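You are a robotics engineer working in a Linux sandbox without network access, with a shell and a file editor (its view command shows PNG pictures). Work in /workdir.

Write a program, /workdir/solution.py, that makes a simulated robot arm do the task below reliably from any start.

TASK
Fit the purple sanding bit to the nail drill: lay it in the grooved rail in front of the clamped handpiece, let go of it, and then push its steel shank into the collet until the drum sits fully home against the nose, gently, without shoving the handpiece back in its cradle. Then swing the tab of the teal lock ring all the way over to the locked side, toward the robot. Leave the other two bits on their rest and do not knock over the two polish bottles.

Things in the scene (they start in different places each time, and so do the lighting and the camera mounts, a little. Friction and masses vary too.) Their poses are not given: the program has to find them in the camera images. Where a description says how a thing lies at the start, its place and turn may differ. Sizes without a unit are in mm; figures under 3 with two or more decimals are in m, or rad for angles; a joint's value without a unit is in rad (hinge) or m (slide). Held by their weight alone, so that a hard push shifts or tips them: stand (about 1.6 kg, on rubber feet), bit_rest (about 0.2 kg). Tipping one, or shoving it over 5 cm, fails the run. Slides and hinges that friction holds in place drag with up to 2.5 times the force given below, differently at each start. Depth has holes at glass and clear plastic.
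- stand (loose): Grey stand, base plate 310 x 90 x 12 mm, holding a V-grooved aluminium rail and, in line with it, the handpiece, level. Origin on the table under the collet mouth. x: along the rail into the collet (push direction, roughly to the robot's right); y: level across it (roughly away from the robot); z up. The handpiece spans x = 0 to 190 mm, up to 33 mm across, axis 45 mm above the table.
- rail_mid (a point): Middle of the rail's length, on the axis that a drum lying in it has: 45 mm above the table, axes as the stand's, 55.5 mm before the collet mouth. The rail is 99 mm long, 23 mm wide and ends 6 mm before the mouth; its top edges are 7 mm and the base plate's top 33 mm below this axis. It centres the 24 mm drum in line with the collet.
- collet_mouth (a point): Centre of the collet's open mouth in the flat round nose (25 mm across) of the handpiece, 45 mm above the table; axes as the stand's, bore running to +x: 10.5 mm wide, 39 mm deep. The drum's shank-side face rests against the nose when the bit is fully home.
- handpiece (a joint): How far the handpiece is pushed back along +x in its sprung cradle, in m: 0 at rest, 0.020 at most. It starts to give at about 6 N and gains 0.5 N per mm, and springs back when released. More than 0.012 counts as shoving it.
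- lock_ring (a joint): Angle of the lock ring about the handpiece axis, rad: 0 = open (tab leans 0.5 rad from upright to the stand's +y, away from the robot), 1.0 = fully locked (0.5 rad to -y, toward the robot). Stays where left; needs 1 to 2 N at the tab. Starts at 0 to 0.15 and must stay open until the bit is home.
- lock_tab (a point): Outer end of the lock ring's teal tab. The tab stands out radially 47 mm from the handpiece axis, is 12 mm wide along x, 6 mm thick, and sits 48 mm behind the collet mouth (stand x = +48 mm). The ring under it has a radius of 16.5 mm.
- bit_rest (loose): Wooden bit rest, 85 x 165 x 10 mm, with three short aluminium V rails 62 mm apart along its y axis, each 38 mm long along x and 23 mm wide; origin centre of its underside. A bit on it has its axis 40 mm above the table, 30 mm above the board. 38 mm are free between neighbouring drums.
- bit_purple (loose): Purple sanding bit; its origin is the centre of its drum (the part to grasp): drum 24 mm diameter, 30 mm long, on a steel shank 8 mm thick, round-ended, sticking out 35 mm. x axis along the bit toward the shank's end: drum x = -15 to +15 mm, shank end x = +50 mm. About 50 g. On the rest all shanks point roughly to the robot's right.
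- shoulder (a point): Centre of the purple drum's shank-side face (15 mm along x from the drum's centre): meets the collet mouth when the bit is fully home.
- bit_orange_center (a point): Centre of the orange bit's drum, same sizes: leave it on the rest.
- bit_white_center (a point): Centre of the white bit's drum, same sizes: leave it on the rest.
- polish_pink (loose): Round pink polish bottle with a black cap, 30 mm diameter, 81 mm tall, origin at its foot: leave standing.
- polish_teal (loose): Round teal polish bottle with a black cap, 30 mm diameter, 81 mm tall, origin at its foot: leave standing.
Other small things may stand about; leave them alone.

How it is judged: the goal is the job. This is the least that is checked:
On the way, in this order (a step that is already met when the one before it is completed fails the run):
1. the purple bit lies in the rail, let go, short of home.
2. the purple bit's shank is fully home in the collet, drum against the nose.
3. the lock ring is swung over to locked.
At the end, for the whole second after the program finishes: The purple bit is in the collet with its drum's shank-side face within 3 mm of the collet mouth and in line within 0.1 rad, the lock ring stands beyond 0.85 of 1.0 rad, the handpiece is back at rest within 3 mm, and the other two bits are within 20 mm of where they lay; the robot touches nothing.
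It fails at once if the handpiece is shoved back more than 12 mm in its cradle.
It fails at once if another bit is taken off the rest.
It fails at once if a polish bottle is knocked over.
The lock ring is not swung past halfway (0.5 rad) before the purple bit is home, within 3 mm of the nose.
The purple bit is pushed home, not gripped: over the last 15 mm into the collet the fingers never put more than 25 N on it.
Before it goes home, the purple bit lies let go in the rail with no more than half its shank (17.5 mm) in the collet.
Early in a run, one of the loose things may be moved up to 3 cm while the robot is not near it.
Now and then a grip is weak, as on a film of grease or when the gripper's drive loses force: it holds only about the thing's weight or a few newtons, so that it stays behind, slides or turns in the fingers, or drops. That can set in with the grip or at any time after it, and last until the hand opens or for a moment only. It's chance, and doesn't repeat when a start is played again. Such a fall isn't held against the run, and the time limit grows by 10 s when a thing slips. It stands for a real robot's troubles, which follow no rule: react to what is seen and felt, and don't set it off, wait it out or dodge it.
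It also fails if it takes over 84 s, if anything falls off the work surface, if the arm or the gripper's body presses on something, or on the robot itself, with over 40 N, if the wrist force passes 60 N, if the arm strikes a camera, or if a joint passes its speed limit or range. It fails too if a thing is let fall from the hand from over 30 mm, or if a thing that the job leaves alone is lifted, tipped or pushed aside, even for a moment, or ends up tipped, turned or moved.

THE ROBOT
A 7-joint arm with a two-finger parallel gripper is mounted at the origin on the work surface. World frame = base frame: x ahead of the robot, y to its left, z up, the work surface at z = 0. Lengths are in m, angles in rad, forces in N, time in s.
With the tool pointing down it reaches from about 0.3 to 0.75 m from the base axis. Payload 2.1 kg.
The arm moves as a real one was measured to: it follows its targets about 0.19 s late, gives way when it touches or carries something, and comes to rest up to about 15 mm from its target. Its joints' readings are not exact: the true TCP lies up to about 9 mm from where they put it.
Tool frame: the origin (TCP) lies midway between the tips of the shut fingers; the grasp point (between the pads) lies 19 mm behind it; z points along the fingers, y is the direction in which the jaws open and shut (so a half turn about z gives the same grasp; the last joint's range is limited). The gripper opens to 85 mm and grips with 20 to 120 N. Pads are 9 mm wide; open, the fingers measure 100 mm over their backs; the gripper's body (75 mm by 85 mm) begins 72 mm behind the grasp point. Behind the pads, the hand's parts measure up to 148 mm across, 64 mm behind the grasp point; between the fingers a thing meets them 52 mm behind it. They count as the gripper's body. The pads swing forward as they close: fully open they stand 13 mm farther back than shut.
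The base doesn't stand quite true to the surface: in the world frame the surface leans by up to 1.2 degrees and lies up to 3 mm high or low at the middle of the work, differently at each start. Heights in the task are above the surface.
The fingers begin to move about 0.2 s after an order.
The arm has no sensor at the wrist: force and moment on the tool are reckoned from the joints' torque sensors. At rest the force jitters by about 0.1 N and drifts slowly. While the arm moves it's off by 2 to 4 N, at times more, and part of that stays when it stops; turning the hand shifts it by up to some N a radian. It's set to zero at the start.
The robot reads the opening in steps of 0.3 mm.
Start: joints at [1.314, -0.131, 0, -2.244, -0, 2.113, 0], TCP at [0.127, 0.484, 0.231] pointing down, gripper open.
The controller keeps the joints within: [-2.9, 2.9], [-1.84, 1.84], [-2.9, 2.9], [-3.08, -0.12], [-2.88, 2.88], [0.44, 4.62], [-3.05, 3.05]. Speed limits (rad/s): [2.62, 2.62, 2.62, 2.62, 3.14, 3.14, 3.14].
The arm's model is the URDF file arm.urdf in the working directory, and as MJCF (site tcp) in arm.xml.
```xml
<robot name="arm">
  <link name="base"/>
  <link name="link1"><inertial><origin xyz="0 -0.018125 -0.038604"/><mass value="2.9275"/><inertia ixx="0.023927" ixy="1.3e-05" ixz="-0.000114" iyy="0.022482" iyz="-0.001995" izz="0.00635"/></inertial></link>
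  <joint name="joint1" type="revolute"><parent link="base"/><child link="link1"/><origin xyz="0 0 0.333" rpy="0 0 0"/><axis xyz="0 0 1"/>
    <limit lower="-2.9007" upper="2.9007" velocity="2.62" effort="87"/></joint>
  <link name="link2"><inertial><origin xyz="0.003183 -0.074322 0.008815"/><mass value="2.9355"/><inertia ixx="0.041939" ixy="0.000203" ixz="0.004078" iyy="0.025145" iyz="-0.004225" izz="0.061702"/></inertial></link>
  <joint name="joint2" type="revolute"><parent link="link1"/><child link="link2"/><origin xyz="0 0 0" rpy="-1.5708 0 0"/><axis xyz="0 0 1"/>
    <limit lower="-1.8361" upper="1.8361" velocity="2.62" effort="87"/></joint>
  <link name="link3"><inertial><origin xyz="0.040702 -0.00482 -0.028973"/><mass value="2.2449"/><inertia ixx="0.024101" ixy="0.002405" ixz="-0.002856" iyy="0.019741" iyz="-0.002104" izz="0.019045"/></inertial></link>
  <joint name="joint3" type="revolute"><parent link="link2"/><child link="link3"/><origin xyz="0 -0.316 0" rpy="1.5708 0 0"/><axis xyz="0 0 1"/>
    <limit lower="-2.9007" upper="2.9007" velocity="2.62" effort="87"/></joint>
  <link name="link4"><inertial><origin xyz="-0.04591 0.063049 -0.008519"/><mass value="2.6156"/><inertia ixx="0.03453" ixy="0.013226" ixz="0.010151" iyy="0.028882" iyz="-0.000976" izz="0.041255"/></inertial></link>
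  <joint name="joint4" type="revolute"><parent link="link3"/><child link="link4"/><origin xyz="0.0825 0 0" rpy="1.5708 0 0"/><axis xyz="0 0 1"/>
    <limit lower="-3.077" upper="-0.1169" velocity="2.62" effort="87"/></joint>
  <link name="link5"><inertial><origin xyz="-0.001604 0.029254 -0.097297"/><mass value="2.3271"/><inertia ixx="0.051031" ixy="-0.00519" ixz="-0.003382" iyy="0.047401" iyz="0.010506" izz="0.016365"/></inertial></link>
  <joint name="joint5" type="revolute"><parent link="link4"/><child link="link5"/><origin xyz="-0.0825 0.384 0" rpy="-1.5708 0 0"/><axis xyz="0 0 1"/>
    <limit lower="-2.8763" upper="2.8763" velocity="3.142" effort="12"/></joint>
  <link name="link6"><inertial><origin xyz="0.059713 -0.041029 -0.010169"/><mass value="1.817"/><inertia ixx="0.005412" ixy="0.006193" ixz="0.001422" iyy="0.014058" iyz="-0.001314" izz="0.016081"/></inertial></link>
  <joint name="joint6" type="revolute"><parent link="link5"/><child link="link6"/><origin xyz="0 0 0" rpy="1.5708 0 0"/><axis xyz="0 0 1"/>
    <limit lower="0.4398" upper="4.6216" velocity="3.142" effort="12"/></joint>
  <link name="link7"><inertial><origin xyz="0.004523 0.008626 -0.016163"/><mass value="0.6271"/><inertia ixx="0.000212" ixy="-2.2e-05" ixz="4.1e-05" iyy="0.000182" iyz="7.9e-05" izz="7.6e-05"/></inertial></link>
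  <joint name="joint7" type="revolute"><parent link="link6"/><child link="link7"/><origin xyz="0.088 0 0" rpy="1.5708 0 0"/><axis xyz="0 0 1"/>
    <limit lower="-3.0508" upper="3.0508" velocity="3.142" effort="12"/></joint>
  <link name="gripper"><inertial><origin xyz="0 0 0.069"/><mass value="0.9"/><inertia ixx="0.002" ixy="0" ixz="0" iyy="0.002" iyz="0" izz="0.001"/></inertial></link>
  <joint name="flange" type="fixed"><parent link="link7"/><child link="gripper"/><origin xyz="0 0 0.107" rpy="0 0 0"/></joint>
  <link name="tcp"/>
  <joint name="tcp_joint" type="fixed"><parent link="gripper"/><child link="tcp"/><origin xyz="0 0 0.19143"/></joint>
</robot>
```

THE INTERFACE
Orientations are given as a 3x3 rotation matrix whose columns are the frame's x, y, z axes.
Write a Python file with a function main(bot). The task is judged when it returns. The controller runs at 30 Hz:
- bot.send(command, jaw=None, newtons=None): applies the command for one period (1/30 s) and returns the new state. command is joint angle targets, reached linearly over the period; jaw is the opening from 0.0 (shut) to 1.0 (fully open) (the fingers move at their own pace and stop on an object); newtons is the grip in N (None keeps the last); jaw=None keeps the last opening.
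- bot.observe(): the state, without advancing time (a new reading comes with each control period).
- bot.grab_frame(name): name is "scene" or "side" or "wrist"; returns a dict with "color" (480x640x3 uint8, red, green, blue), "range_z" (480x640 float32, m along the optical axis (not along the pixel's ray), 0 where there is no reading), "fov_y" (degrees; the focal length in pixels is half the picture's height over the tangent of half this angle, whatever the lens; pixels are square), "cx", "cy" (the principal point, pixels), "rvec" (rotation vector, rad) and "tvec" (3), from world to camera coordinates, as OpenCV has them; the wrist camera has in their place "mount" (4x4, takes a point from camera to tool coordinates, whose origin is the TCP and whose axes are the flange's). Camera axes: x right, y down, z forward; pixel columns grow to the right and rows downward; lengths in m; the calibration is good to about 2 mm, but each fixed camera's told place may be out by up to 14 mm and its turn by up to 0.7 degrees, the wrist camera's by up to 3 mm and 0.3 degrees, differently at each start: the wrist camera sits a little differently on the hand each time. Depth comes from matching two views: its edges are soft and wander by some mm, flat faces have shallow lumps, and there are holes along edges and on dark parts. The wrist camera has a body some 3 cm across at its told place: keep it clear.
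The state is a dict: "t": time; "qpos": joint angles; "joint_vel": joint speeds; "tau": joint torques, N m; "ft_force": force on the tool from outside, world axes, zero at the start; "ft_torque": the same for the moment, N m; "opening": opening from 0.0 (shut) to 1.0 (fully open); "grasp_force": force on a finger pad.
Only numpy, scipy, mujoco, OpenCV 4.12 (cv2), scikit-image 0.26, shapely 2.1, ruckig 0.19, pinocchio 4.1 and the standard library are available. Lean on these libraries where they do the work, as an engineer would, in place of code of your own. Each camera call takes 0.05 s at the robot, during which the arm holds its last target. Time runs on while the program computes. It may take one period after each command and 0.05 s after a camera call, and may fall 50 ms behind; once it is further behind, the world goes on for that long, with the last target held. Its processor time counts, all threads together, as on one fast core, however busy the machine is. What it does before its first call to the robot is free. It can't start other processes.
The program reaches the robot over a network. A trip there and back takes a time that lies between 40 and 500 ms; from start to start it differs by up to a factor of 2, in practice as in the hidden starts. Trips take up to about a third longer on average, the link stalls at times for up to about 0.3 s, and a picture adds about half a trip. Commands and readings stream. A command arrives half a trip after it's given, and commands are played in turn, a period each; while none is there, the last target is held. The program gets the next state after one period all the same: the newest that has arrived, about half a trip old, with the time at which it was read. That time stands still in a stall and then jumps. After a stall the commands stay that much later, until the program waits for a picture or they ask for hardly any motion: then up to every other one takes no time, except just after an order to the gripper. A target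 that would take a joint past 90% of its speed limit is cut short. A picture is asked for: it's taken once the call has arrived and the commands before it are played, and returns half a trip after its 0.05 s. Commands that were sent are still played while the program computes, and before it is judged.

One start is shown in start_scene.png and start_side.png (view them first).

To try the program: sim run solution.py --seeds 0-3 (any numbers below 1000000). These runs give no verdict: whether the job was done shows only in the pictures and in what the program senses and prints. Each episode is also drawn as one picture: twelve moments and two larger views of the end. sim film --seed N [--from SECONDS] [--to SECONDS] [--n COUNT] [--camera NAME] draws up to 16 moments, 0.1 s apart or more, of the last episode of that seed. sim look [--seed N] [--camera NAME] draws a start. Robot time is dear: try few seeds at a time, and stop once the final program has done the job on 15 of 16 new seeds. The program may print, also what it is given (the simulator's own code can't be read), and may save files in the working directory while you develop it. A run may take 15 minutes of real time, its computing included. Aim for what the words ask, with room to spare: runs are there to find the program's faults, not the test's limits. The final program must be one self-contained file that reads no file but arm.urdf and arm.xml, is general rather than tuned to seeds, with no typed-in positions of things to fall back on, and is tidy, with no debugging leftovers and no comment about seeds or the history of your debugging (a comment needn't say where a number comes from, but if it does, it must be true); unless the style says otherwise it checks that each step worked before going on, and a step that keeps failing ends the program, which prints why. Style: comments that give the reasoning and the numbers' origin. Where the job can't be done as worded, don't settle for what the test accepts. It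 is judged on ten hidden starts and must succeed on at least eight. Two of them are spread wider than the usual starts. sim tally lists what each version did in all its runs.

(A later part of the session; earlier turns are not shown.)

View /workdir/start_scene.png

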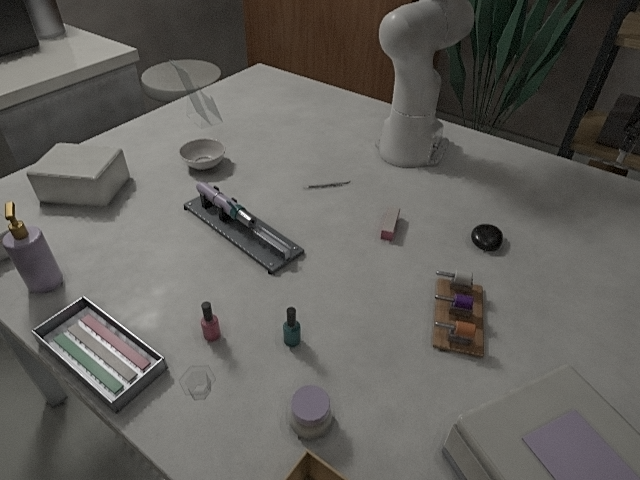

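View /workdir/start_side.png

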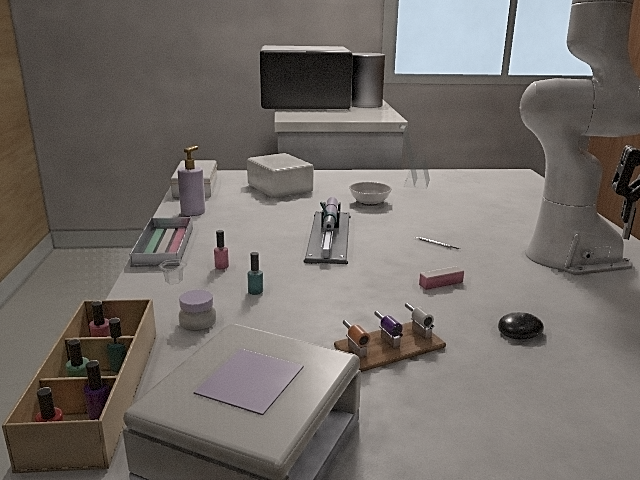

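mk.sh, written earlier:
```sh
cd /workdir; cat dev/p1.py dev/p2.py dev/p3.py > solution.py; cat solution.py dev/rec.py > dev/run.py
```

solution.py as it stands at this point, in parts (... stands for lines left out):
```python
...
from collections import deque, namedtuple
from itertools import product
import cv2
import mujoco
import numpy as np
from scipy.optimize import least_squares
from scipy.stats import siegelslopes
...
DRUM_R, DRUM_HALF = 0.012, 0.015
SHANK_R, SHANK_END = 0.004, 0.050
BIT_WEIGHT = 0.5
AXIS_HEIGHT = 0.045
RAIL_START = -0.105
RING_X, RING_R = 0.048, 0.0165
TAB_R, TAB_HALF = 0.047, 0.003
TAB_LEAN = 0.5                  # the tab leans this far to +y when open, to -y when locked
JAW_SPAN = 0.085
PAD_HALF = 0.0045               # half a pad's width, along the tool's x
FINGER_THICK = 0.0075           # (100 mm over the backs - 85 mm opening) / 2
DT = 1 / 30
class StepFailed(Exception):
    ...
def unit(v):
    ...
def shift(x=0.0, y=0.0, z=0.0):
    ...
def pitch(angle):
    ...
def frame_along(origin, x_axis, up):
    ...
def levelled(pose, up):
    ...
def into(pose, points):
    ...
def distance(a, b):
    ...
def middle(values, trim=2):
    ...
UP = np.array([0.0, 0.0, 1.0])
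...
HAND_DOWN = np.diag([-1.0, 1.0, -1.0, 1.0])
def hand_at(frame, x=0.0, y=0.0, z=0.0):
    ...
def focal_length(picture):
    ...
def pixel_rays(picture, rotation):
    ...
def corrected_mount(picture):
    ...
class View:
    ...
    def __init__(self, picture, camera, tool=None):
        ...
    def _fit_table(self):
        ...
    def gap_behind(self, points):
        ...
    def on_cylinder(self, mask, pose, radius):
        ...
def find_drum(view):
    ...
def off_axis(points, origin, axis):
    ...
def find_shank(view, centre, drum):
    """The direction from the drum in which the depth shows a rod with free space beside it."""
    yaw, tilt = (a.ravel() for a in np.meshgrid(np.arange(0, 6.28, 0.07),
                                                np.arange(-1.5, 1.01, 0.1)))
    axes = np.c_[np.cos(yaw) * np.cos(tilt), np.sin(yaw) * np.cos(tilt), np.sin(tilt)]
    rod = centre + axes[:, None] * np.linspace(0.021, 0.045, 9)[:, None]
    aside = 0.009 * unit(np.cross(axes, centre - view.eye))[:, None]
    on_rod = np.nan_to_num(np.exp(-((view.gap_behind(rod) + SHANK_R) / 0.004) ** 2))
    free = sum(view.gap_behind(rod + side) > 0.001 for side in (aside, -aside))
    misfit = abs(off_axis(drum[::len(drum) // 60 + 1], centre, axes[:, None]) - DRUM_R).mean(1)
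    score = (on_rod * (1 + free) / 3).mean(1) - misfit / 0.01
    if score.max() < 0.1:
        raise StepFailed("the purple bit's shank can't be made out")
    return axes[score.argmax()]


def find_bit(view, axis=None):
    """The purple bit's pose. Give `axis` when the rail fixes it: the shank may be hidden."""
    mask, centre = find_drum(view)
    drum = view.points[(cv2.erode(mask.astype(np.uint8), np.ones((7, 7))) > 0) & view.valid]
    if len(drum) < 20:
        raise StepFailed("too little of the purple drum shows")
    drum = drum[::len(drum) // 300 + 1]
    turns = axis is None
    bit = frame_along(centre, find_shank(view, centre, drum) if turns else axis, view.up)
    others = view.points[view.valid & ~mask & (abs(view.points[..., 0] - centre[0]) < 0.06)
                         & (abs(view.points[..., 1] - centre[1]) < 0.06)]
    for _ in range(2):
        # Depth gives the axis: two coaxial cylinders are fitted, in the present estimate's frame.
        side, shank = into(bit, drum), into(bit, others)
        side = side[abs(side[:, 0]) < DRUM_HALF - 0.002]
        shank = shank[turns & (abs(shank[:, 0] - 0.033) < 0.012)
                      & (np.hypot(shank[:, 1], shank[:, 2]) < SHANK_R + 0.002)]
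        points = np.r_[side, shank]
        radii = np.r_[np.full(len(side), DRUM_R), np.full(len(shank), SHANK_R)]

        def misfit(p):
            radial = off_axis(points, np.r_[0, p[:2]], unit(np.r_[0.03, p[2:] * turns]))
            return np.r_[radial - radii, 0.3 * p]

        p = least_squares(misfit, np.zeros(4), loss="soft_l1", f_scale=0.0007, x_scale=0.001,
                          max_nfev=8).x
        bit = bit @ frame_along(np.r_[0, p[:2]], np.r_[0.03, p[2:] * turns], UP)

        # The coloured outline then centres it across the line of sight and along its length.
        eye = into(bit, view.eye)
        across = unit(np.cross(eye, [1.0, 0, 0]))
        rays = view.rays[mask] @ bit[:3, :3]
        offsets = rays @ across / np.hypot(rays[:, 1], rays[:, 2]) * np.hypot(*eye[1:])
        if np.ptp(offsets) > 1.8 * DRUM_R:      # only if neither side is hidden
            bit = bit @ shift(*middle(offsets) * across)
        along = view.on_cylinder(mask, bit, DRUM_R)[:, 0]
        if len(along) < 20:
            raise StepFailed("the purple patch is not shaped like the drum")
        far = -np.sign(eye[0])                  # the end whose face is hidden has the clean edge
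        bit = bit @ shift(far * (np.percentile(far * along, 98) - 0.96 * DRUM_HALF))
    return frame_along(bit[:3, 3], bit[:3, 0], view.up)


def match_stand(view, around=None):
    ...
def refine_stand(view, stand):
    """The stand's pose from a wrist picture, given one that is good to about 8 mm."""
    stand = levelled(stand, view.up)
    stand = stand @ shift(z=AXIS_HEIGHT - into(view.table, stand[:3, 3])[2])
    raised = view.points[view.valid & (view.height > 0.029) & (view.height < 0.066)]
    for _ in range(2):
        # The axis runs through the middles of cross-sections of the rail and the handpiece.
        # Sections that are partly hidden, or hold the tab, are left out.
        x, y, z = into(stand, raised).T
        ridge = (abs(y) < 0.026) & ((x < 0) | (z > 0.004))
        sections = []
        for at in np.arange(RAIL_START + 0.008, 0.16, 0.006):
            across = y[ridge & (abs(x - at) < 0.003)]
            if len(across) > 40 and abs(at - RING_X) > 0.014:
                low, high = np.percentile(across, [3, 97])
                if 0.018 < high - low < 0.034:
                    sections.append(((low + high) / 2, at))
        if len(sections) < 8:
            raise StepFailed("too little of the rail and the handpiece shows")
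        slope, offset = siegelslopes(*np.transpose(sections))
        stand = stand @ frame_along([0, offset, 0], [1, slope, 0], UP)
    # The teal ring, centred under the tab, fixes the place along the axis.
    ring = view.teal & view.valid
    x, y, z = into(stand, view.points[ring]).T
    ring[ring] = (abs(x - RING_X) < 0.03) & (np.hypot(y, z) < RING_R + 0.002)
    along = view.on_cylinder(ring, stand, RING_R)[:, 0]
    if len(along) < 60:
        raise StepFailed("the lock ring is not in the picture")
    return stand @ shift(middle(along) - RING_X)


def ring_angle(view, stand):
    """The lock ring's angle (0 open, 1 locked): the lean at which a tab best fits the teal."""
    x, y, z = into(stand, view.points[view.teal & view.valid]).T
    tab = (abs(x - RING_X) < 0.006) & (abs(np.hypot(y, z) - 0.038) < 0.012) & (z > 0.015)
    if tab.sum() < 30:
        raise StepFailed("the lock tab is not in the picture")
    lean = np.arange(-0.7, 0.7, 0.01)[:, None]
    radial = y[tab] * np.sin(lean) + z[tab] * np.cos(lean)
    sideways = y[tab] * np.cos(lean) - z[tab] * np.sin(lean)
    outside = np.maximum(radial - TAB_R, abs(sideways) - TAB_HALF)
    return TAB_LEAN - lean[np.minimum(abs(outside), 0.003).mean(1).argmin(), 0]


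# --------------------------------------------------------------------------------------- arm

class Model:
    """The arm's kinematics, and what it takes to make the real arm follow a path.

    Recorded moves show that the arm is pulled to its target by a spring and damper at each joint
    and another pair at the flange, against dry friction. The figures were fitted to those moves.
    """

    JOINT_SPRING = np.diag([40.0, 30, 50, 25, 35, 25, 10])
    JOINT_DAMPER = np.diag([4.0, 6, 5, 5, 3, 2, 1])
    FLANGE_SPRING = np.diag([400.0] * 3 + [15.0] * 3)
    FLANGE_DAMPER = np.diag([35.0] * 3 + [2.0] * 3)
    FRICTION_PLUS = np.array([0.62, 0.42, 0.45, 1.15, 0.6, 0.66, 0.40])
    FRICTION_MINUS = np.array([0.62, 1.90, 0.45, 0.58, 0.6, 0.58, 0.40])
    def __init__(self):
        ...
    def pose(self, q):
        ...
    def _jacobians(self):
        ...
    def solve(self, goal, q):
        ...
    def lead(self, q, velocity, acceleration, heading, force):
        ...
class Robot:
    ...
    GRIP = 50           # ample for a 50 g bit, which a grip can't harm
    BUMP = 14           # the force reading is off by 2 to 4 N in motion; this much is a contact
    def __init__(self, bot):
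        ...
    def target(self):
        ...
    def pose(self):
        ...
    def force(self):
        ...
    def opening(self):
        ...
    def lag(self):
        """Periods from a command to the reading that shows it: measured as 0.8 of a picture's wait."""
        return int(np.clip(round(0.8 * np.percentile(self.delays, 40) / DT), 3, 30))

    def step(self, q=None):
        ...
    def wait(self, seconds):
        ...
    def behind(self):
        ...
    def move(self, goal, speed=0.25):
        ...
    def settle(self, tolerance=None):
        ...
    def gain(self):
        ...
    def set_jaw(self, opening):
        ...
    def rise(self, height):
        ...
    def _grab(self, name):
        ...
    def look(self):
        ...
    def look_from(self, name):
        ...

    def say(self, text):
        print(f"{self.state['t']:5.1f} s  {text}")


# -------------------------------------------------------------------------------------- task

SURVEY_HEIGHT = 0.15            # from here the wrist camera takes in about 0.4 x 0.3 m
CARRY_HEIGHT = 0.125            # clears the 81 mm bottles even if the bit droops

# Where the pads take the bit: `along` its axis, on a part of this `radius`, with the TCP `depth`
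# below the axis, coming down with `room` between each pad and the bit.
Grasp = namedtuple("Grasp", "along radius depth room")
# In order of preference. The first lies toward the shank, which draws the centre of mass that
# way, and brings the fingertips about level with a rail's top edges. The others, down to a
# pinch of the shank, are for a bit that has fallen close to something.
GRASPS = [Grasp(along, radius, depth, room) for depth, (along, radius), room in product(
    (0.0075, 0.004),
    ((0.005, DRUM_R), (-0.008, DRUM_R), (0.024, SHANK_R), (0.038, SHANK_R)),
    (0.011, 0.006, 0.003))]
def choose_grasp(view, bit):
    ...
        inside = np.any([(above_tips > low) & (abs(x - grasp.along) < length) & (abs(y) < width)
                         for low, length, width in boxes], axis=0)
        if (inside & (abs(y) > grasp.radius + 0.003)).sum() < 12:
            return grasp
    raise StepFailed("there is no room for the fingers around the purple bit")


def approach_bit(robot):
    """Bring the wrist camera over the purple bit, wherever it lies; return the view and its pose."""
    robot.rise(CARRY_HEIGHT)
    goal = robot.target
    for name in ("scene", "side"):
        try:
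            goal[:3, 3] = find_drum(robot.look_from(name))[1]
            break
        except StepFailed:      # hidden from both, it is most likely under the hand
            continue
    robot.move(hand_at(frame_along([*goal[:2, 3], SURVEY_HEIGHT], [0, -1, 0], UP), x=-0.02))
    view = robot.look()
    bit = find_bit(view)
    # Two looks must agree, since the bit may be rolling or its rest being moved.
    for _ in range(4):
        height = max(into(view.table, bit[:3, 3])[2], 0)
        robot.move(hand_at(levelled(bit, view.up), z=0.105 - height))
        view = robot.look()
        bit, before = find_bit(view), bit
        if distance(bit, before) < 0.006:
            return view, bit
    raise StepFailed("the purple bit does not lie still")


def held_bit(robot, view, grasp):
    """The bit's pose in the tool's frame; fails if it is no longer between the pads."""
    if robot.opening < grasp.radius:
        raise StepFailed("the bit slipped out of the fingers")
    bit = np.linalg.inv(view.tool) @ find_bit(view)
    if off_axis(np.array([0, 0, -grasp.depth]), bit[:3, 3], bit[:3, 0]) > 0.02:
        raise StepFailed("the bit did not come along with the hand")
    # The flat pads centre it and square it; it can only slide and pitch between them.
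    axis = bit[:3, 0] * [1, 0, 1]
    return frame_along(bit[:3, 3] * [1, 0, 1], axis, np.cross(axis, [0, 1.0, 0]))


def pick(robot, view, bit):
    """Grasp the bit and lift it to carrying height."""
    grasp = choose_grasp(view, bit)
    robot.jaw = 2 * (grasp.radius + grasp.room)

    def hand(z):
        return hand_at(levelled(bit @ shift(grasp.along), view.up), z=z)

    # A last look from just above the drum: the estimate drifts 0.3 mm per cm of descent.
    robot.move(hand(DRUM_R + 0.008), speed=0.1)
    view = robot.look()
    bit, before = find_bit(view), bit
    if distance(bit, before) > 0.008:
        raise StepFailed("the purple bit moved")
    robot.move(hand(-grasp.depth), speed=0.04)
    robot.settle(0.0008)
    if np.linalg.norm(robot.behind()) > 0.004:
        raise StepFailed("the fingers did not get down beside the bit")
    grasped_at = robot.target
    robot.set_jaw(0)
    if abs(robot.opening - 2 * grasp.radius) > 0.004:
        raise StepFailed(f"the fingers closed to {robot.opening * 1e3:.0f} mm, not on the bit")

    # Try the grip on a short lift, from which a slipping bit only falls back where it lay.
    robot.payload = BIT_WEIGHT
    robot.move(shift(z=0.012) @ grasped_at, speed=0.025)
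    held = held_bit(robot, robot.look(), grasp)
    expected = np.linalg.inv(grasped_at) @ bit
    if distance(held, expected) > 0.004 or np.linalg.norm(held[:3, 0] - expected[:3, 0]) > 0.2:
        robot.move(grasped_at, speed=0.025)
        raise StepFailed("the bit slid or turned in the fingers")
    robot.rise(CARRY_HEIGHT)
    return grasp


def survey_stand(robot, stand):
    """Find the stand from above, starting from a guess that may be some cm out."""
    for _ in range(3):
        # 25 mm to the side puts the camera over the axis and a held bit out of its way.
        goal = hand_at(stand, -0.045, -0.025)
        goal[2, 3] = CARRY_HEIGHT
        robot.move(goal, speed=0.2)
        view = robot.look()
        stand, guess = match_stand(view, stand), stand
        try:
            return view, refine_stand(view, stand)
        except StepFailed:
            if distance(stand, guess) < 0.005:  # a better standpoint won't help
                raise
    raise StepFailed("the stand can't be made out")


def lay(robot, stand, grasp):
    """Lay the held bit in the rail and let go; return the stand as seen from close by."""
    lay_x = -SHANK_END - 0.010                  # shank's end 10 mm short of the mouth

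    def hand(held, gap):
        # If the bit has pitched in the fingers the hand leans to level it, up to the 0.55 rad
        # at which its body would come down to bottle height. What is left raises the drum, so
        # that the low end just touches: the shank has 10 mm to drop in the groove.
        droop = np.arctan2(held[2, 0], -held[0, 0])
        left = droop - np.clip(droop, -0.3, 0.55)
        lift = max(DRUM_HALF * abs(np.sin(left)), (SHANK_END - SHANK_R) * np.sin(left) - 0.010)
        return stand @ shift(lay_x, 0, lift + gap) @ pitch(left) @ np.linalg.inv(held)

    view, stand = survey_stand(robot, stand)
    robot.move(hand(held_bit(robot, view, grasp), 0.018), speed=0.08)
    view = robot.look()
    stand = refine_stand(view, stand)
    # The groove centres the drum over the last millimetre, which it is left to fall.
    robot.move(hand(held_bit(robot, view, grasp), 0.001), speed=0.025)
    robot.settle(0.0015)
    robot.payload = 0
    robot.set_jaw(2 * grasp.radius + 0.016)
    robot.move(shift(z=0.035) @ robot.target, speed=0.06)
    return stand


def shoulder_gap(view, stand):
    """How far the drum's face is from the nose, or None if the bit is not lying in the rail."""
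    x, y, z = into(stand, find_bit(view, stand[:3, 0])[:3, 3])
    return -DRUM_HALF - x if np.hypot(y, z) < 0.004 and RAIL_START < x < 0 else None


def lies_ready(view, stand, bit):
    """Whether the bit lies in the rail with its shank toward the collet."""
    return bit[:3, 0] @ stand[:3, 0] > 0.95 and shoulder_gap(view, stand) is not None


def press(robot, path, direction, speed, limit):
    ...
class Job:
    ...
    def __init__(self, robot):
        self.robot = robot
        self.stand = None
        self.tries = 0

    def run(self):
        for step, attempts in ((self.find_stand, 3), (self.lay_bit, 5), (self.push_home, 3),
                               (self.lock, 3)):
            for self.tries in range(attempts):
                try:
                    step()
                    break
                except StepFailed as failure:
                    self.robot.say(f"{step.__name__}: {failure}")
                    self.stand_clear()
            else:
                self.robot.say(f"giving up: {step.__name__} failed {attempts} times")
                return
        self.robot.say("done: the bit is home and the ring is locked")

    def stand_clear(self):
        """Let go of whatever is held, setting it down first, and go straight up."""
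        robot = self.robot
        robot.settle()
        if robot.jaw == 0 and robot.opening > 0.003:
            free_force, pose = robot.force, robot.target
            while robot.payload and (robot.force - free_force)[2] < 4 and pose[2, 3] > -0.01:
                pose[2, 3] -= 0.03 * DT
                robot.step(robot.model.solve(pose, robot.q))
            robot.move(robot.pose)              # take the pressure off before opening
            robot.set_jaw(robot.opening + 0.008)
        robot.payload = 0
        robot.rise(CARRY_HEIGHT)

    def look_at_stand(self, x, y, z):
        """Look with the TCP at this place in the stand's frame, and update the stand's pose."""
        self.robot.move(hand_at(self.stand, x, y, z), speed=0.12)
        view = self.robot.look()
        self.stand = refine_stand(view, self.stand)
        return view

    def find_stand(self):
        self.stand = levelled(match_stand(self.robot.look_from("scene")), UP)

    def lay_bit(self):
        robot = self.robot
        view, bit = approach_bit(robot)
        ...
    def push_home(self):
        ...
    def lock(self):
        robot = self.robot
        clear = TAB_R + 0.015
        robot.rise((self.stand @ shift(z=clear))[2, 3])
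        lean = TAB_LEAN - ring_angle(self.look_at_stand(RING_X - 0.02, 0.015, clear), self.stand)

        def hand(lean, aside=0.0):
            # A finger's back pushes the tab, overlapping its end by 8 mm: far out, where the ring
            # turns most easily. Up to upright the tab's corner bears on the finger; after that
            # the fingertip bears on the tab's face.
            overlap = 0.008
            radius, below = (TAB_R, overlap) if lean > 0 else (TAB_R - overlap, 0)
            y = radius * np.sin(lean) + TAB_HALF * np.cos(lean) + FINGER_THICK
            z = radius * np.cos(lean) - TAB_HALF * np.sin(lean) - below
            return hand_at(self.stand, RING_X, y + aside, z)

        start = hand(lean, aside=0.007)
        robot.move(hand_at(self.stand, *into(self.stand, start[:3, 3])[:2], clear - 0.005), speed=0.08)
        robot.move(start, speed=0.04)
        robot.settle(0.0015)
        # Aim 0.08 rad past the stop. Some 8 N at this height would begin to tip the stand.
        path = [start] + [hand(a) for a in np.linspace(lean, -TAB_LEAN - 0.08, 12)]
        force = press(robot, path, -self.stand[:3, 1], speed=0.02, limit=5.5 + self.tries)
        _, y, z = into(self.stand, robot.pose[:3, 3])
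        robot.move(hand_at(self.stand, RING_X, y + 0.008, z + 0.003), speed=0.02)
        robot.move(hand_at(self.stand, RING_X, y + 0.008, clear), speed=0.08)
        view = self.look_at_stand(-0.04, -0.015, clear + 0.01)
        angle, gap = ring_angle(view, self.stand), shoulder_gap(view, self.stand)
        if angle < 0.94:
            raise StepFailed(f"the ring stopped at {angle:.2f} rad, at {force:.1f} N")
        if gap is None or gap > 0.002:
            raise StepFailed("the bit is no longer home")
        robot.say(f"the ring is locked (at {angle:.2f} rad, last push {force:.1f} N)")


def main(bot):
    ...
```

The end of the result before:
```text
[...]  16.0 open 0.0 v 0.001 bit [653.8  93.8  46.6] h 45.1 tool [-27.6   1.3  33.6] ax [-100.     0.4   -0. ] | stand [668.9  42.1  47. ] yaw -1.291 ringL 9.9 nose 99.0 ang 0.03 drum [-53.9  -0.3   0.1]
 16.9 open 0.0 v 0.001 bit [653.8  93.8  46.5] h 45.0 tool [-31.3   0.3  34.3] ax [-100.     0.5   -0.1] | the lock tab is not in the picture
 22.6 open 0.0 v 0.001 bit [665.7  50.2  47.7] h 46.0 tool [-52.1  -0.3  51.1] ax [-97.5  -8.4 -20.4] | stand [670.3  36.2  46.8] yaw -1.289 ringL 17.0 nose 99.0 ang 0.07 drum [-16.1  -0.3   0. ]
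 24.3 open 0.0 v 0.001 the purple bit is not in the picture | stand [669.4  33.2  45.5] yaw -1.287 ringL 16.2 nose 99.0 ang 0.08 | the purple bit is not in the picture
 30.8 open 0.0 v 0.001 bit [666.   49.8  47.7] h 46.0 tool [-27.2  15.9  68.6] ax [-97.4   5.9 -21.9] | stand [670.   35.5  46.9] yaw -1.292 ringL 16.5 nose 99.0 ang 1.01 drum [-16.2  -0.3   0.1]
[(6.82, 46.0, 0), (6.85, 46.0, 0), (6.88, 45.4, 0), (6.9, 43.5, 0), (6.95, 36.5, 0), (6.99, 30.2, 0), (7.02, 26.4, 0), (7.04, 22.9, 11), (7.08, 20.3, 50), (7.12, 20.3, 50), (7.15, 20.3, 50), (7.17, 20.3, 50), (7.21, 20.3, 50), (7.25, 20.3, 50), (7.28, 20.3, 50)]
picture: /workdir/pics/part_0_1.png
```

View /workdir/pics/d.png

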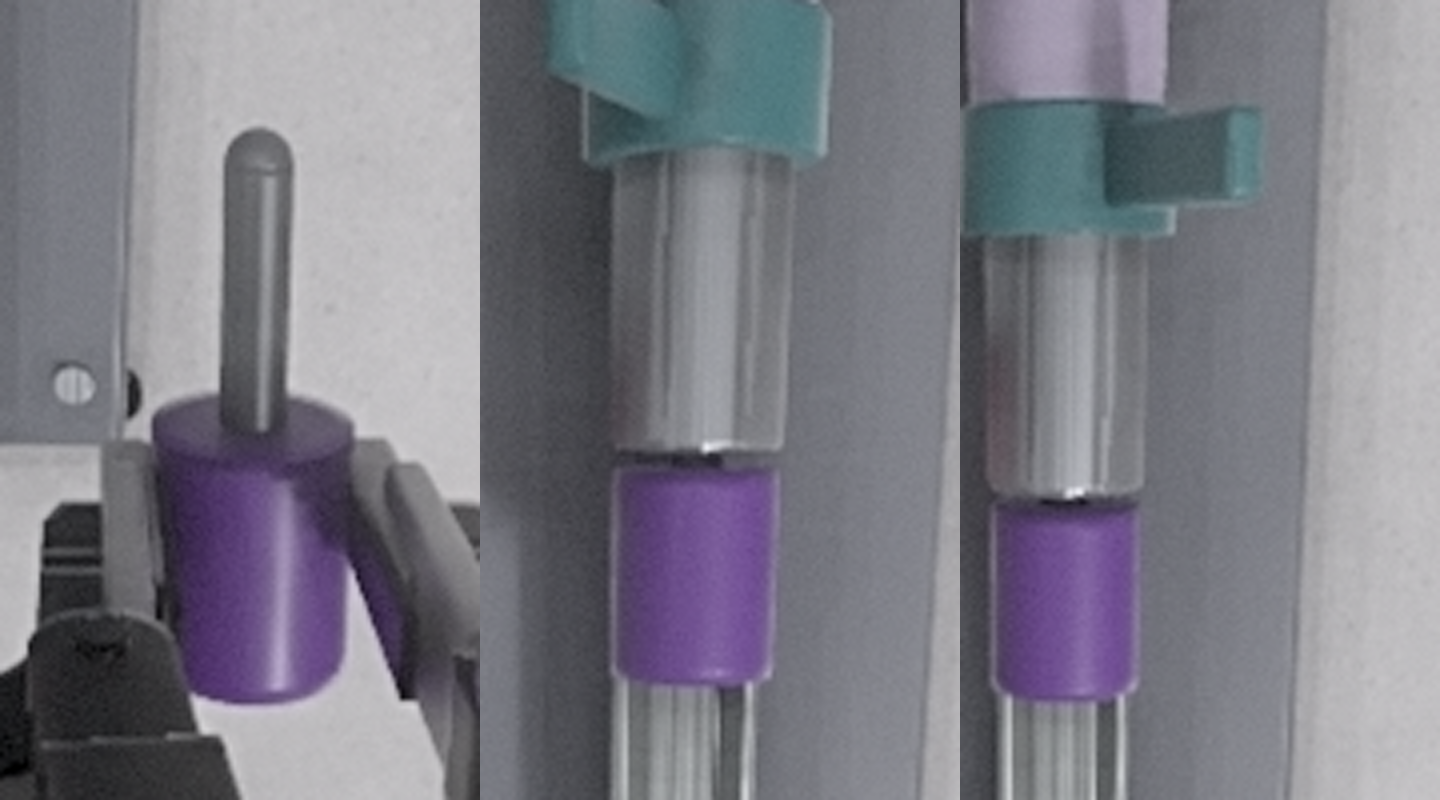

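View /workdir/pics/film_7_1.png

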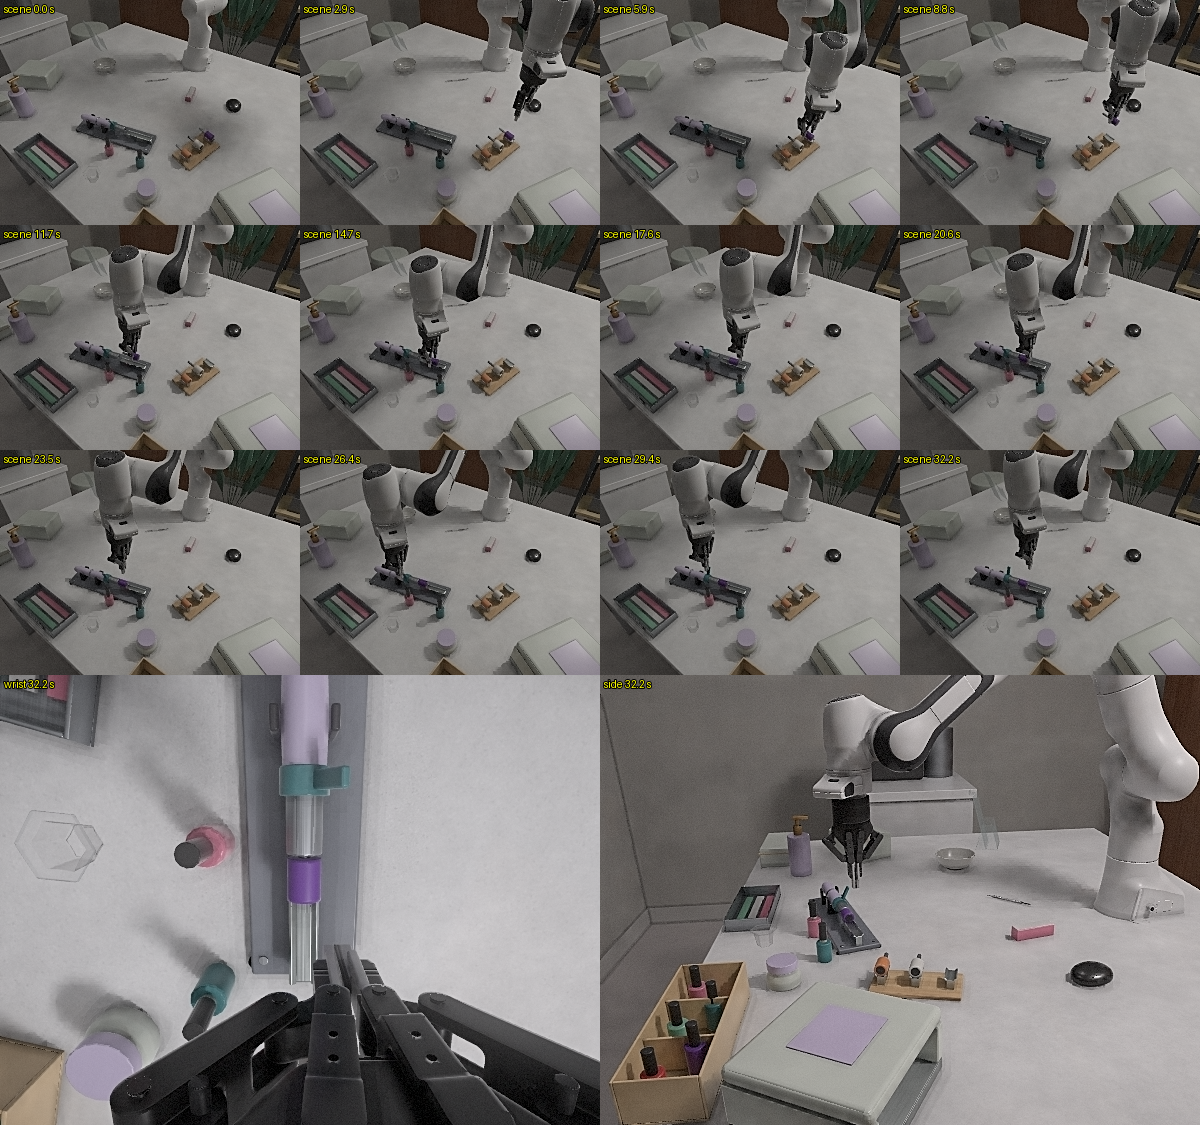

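```bash
cd /workdir; cat > dev/fric.py <<'E'
import sys,pickle;sys.path[:0]=["dev","."]
from solution import *
np.set_printoptions(precision=2,suppress=True,linewidth=190)
M=Model()
for key in sys.argv[1:]:
  log,fr=pickle.load(open("data/r_%s.pkl"%key,"rb"))
  t=np.array([l[1]["t"] for l in log]);qr=np.array([l[0] for l in log]);qc=np.array([l[2] for l in log]);qm=np.array([l[1]["qpos"] for l in log]);v=np.array([l[1]["joint_vel"] for l in log]);n=np.arange(len(t))
  dl=lambda Q,d:np.stack([np.interp(n-d,n,q) for q in Q.T],1)
  ds=np.arange(3,16,.1);d=ds[np.argmin([abs(dl(qr,d)-qm).mean() for d in ds])];print("lag",round(d,1),"used",log[-1][4],"first pics",[round(f["s"]["t"],2) for f in fr[:3]])
  tq=[]
  for q,e,vv in zip(qm,dl(qc,d)-qm,v):
    M.pose(q);J=M._jacobians()[1];tq.append((M.JOINT_SPRING+J.T@M.FLANGE_SPRING@J)@e-(M.JOINT_DAMPER+J.T@M.FLANGE_DAMPER@J)@vv)
  tq=np.array(tq);slow=(abs(v).max(1)<.12)&np.array([l[5]!="press" for l in log])
  for sg in(1,-1):print(sg,[("%.2f"%np.median(tq[k,j]) if k.any() else "-",int(k.sum())) for j in range(7) for k in[(sg*v[:,j]>.004)&(slow|(j==4))]])
  print("j5 torque range",np.percentile(tq[:,4],[1,99]),"q5",qm[:,4].min()*1e3,qm[:,4].max()*1e3,qr[:,4].min()*1e3,qr[:,4].max()*1e3)
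  if key=="258459":
    st=frame_along([.6703,.0362,.0468],[np.cos(-1.289),np.sin(-1.289),0.008],UP)
    print(max(((into(st,M.pose(q)[:3,3])*1e3) for q in qm[(t>18)&(t<21.5)]),key=lambda p:p[0]))
E
python dev/fric.py 258459
```

```text
lag 7.4 used 6 first pics [0.18, 0.45, 0.76]
1 [('0.83', 47), ('-0.01', 107), ('0.69', 20), ('1.28', 59), ('-0.67', 1), ('0.75', 93), ('0.38', 47)]
-1 [('-0.49', 30), ('-1.71', 83), ('-0.62', 20), ('-0.59', 72), ('-1.36', 16), ('-0.47', 83), ('-0.41', 55)]
j5 torque range [-1.37  0.64] q5 -3.575667098095945 0.009775430703456697 -17.168860197752007 0.013519590786731669
[-39.92   0.29  -2.26]
```

```bash
cd /workdir; cat > dev/ed.py <<'E'
def sub(a,b,fn="/workdir/solution.py"):
    s=open(fn).read();assert s.count(a)==1,(s.count(a),a);open(fn,"w").write(s.replace(a,b))
def between(a,z,b,fn="/workdir/solution.py"):
    s=open(fn).read();assert s.count(a)==1,a;i=s.index(a);j=s.index(z,i);open(fn,"w").write(s[:i]+b+s[j:])
E
echo 'cd /workdir; cat solution.py dev/rec.py > dev/run.py' > dev/mk.sh; rm dev/p[123].py
cat > /tmp/e.py <<'E'
import sys;sys.path.insert(0,"dev")
from ed import *
sub("1.15, 0.6, 0.66","1.15, 1.1, 0.66");sub("1.90, 0.45, 0.58, 0.6, 0.58","1.80, 0.45, 0.58, 1.1, 0.54");sub("[0.62, 0.42,","[0.62, 0.25,")
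sub('''measured as 0.8 of a picture's wait."""
        return int(np.clip(round(0.8 * np.percentile(self.delays, 40) / DT), 3, 30))''','''measured to be about a picture's wait."""
        return int(np.clip(round(np.percentile(self.delays, 40) / DT), 3, 30))''')
sub('''        if np.ptp(offsets) > 1.8 * DRUM_R:      # only if neither side is hidden
''','''        if 1.8 < np.ptp(offsets) / DRUM_R < 2.3:    # neither partly hidden nor mirrored in a pad
''')
sub('''    if len(along) < 60:
        raise StepFailed("the lock ring is not in the picture")''','''    if len(along) < 60 or ring[:2].any():
        raise StepFailed("the lock ring is not wholly in the picture")''')
between('''    on_rod = np.nan''','''def find_bit''','''    gap = view.gap_behind(rod)
    on_rod = np.nan_to_num(np.exp(-((gap + SHANK_R) / 0.004) ** 2))
    free = sum(view.gap_behind(rod + side) > 0.001 for side in (aside, -aside))
    misfit = abs(off_axis(drum[::len(drum) // 60 + 1], centre, axes[:, None]) - DRUM_R).mean(1)
    # A direction in which the rod would be hidden scores a little, to win if no rod shows.
    score = (on_rod * (1 + free) / 3 + 0.15 * (gap < -0.010)).mean(1) - misfit / 0.01
    return axes[score.argmax()]


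''')
between("def approach_bit","    view = robot.look()\n    bit = find_bit",'''def spot_bit(robot):
    """Roughly where the purple drum is, from the first camera that can see it."""
    for name in ("scene", "side"):
        try:
            return find_drum(robot.look_from(name))[1]
        except StepFailed:
            continue
    robot.rise(SEARCH_HEIGHT)                   # hidden from both, it is probably under the hand
    return find_drum(robot.look())[1]


def approach_bit(robot):
    """Bring the wrist camera over the purple bit, wherever it lies; return the view and its pose."""
    robot.jaw = JAW_SPAN
    x, y, _ = spot_bit(robot)
    robot.move(hand_at(frame_along([x, y, SURVEY_HEIGHT], [0, -1, 0], UP), x=-0.02))
''')
sub("SURVEY_HEIGHT = 0.15            # from here the wrist camera takes in about 0.4 x 0.3 m\n","SEARCH_HEIGHT = 0.32            # from here the wrist camera takes in about 0.8 x 0.4 m\nSURVEY_HEIGHT = 0.15            # and from here 0.5 x 0.3 m, enough for a guess some cm out\n")
between("def held_bit","    bit = np.linalg.inv(view.tool)",'''def holds(robot, grasp):
    """Whether the fingers have stopped on the bit. Gripping, they were seen to read 4 mm less."""
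    return robot.jaw == 0 and -0.006 < robot.opening - 2 * grasp.radius < 0.003


def held_bit(robot, view, grasp):
    """The bit's pose in the tool's frame; fails if it is no longer between the pads."""
    if not holds(robot, grasp):
        raise StepFailed("the bit slipped out of the fingers")
''')
between("    grasped_at = robot.target\n","def survey_stand",'''    grasped_at, expected = robot.target, np.linalg.inv(robot.pose) @ bit
    robot.set_jaw(0)
    try:
        if not holds(robot, grasp):
            raise StepFailed(f"the fingers closed to {robot.opening * 1e3:.0f} mm, not on the bit")
        # Try the grip on a lift so short that a slipping bit is still between the pads.
        robot.payload = BIT_WEIGHT
        robot.move(shift(z=0.0055) @ grasped_at, speed=0.012)
        held = held_bit(robot, robot.look(), grasp)
        if held[2, 3] - expected[2, 3] > 0.003 or abs(held[2, 0] - expected[2, 0]) > 0.15:
            raise StepFailed("the bit slid or turned in the fingers")
        if robot.state["grasp_force"] < robot.GRIP / 3:
            raise StepFailed(f"the grip is weak ({robot.state['grasp_force']:.0f} N)")
    except StepFailed:
        if holds(robot, grasp):
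            robot.move(grasped_at, speed=0.012)
        robot.payload = 0
        robot.set_jaw(2 * (grasp.radius + grasp.room))
        raise
    return grasp


''')
sub('"""Grasp the bit and lift it to carrying height."""','"""Grasp the bit and check that it comes along; return the grasp used."""')
sub('''    view, stand = survey_stand(robot, stand)
''','''    robot.rise(CARRY_HEIGHT)
    view, stand = survey_stand(robot, stand)
''')
between("def lies_ready","class Job",'''def press(robot, path, direction, limit):
    """Push something to its stop with the shut fingertips; return the greatest force applied.

    The path ends a few mm past the stop, which bounds the travel whatever the force. The arm is a
    soft spring, so a load holds it back, and an integral of the error builds up the force needed.
    That force is known to about 1 N, better than the moving arm's force reading, so the stop is
    told by it: SEATING more than it took to get near. `limit` ends the push anywhere.
    """
    free_force = robot.force
    lengths = np.cumsum([0] + [distance(a, b) for a, b in zip(path, path[1:])])
    corners = np.array([pose[:3, 3] for pose in path])
    pose, done, elapsed, enough, along = path[0].copy(), 0.0, 0.0, limit, 0.0
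    while along < enough and elapsed < 10:
        # Readings are a lag old, so slow from 20 to 6 mm/s toward the end.
        elapsed += DT
        speed = min(0.02, 0.06 * elapsed, 0.006 + 1.2 * (lengths[-1] - done))
        done = min(lengths[-1], done + speed * DT)
        pose[:3, 3] = [np.interp(done, lengths, corner) for corner in corners.T]
        effort = robot.effort + robot.gain * robot.behind() * DT
        along = effort @ direction
        across = np.clip(effort - along * direction, -4, 4)
        if done == lengths[-1]:
            along += 1.0 * DT
        robot.effort = across + along * direction
        robot.step(robot.model.solve(pose, robot.q))
        to_go = (corners[-1] - robot.pose[:3, 3]) @ direction
        if to_go > 0.008:
            enough = min(limit, max(along, 0) + SEATING)
        if to_go < 0 or (free_force - robot.force) @ direction > limit + 2:
            break
    return along


''')
sub("\n# Where the pads take","SEATING = 2.5                   # clear of the friction figures' error, well under the cradle's 6 N\n\n# Where the pads take")
sub("        self.stand = None\n","        self.stand = None\n        self.grasp = None\n")
sub("                    self.stand_clear()\n","                    self.robot.rise(CARRY_HEIGHT)\n")
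between("    def stand_clear","    def look_at_stand","")
between("    def find_stand","    def lock",'''    def look_at_rail(self):
        """The view that holds the whole rail, the nose and the ring."""
        return self.look_at_stand(-0.06, 0, 0.05)

    def find_stand(self):
        self.stand = levelled(match_stand(self.robot.look_from("scene")), UP)

    def lay_bit(self):
        robot = self.robot
        if self.grasp is None or not holds(robot, self.grasp):
            robot.payload = 0
            self.grasp = pick(robot, *approach_bit(robot))
        self.stand = lay(robot, self.stand, self.grasp)
        view = self.look_at_rail()
        if shoulder_gap(view, self.stand) is None or find_bit(view)[:3, 0] @ self.stand[:3, 0] < 0.9:
            raise StepFailed("the bit is not lying straight in the rail")
        robot.say("the bit lies in the rail")

    def push_home(self):
        robot = self.robot
        robot.jaw = 0
        gap = shoulder_gap(self.look_at_rail(), self.stand)
        if gap is None:
            self.lay_bit()
            raise StepFailed("the bit had left the rail and was laid in it again")

        def hand(x, z=-0.002):
            # The fingers thicken upward by 0.23 rad. Leaning back a little more than that makes
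            # their tips bear on the drum at its axis, so the bit doesn't tip onto its shank.
            # They still pass nearly 4 mm above the rail's edges.
            return self.stand @ shift(x, 0, z) @ pitch(-0.28) @ HAND_DOWN

        home = -2 * DRUM_HALF - PAD_HALF
        start = home - gap - 0.008
        robot.move(hand(start, DRUM_R + 0.008), speed=0.06)
        robot.move(hand(start), speed=0.04)
        robot.settle(0.001)
        # The first try stays under the 6 N at which the cradle gives; a stiff collet gets more.
        force = press(robot, [hand(start), hand(home + 0.004 + 0.001 * self.tries)],
                      self.stand[:3, 0], limit=4 + 2 * self.tries)
        reached = into(self.stand, robot.pose[:3, 3])[0]
        robot.move(hand(reached - 0.008, 0), speed=0.02)
        robot.move(hand(reached - 0.012, DRUM_R + 0.008), speed=0.06)
        gap = shoulder_gap(self.look_at_rail(), self.stand)
        if gap is None:
            raise StepFailed("the bit has left the rail")
        if gap > 0.001:
            raise StepFailed(f"the drum stopped {gap * 1e3:.1f} mm short, at {force:.1f} N")
        robot.say(f"the bit is home (gap {gap * 1e3:.1f} mm, pushed with {force:.1f} N)")

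''')
between("        # Aim 0.08 rad past","        _, y, z = into",'''        # Aim 0.14 rad past the stop. Some 8 N at this height would begin to tip the stand.
        path = [start] + [hand(a) for a in np.linspace(lean, -TAB_LEAN - 0.14, 12)]
        force = press(robot, path, -self.stand[:3, 1], limit=5 + self.tries)
''')
sub("(at {angle:.2f} rad, last push {force:.1f} N)","(at {angle:.2f} rad, pushed with {force:.1f} N)")
sub('''    x, y, z = into(stand, find_bit(view, stand[:3, 0])[:3, 3])
''','''    try:
        x, y, z = into(stand, find_bit(view, stand[:3, 0])[:3, 3])
    except StepFailed:
        return None
''')
E
python /tmp/e.py && sh dev/mk.sh && sim run dev/run.py --seeds 2-4
```

```text
seed 2: ran (40.76 s, 0.38 s of it while the program computed)
  peaks (forces smoothed over 0.04 s; joint_speed as a share of its limit): {'wrist_N': 5.7, 'joint_speed': 0.49}
  printed:
     18.6 s  the bit lies in the rail
     28.1 s  the bit is home (gap -0.0 mm, pushed with 2.9 N)
     39.3 s  the ring is locked (at 1.01 rad, pushed with 4.5 N)
     39.3 s  done: the bit is home and the ring is locked
    rec 294109
seed 3: ran (39.95 s, 0.35 s of it while the program computed)
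  peaks (forces smoothed over 0.04 s; joint_speed as a share of its limit): {'wrist_N': 5.93, 'joint_speed': 0.48}
  printed:
     18.6 s  the bit lies in the rail
     28.2 s  the bit is home (gap -0.3 mm, pushed with 2.7 N)
     38.5 s  the ring is locked (at 1.01 rad, pushed with 4.0 N)
     38.5 s  done: the bit is home and the ring is locked
    rec 294587
seed 4: ran (38.8 s, 0.45 s of it while the program computed)
  peaks (forces smoothed over 0.04 s; joint_speed as a share of its limit): {'wrist_N': 6.04, 'joint_speed': 0.47}
  printed:
     17.5 s  the bit lies in the rail
     26.9 s  the bit is home (gap -0.9 mm, pushed with 2.9 N)
     37.3 s  the ring is locked (at 1.01 rad, pushed with 4.4 N)
     37.3 s  done: the bit is home and the ring is locked
    rec 245842
seed 2 drawn, picture: /workdir/pics/film_10_2.png
seed 3 drawn, picture: /workdir/pics/film_10_3.png
seed 4 drawn, picture: /workdir/pics/film_10_4.png
3 run
```

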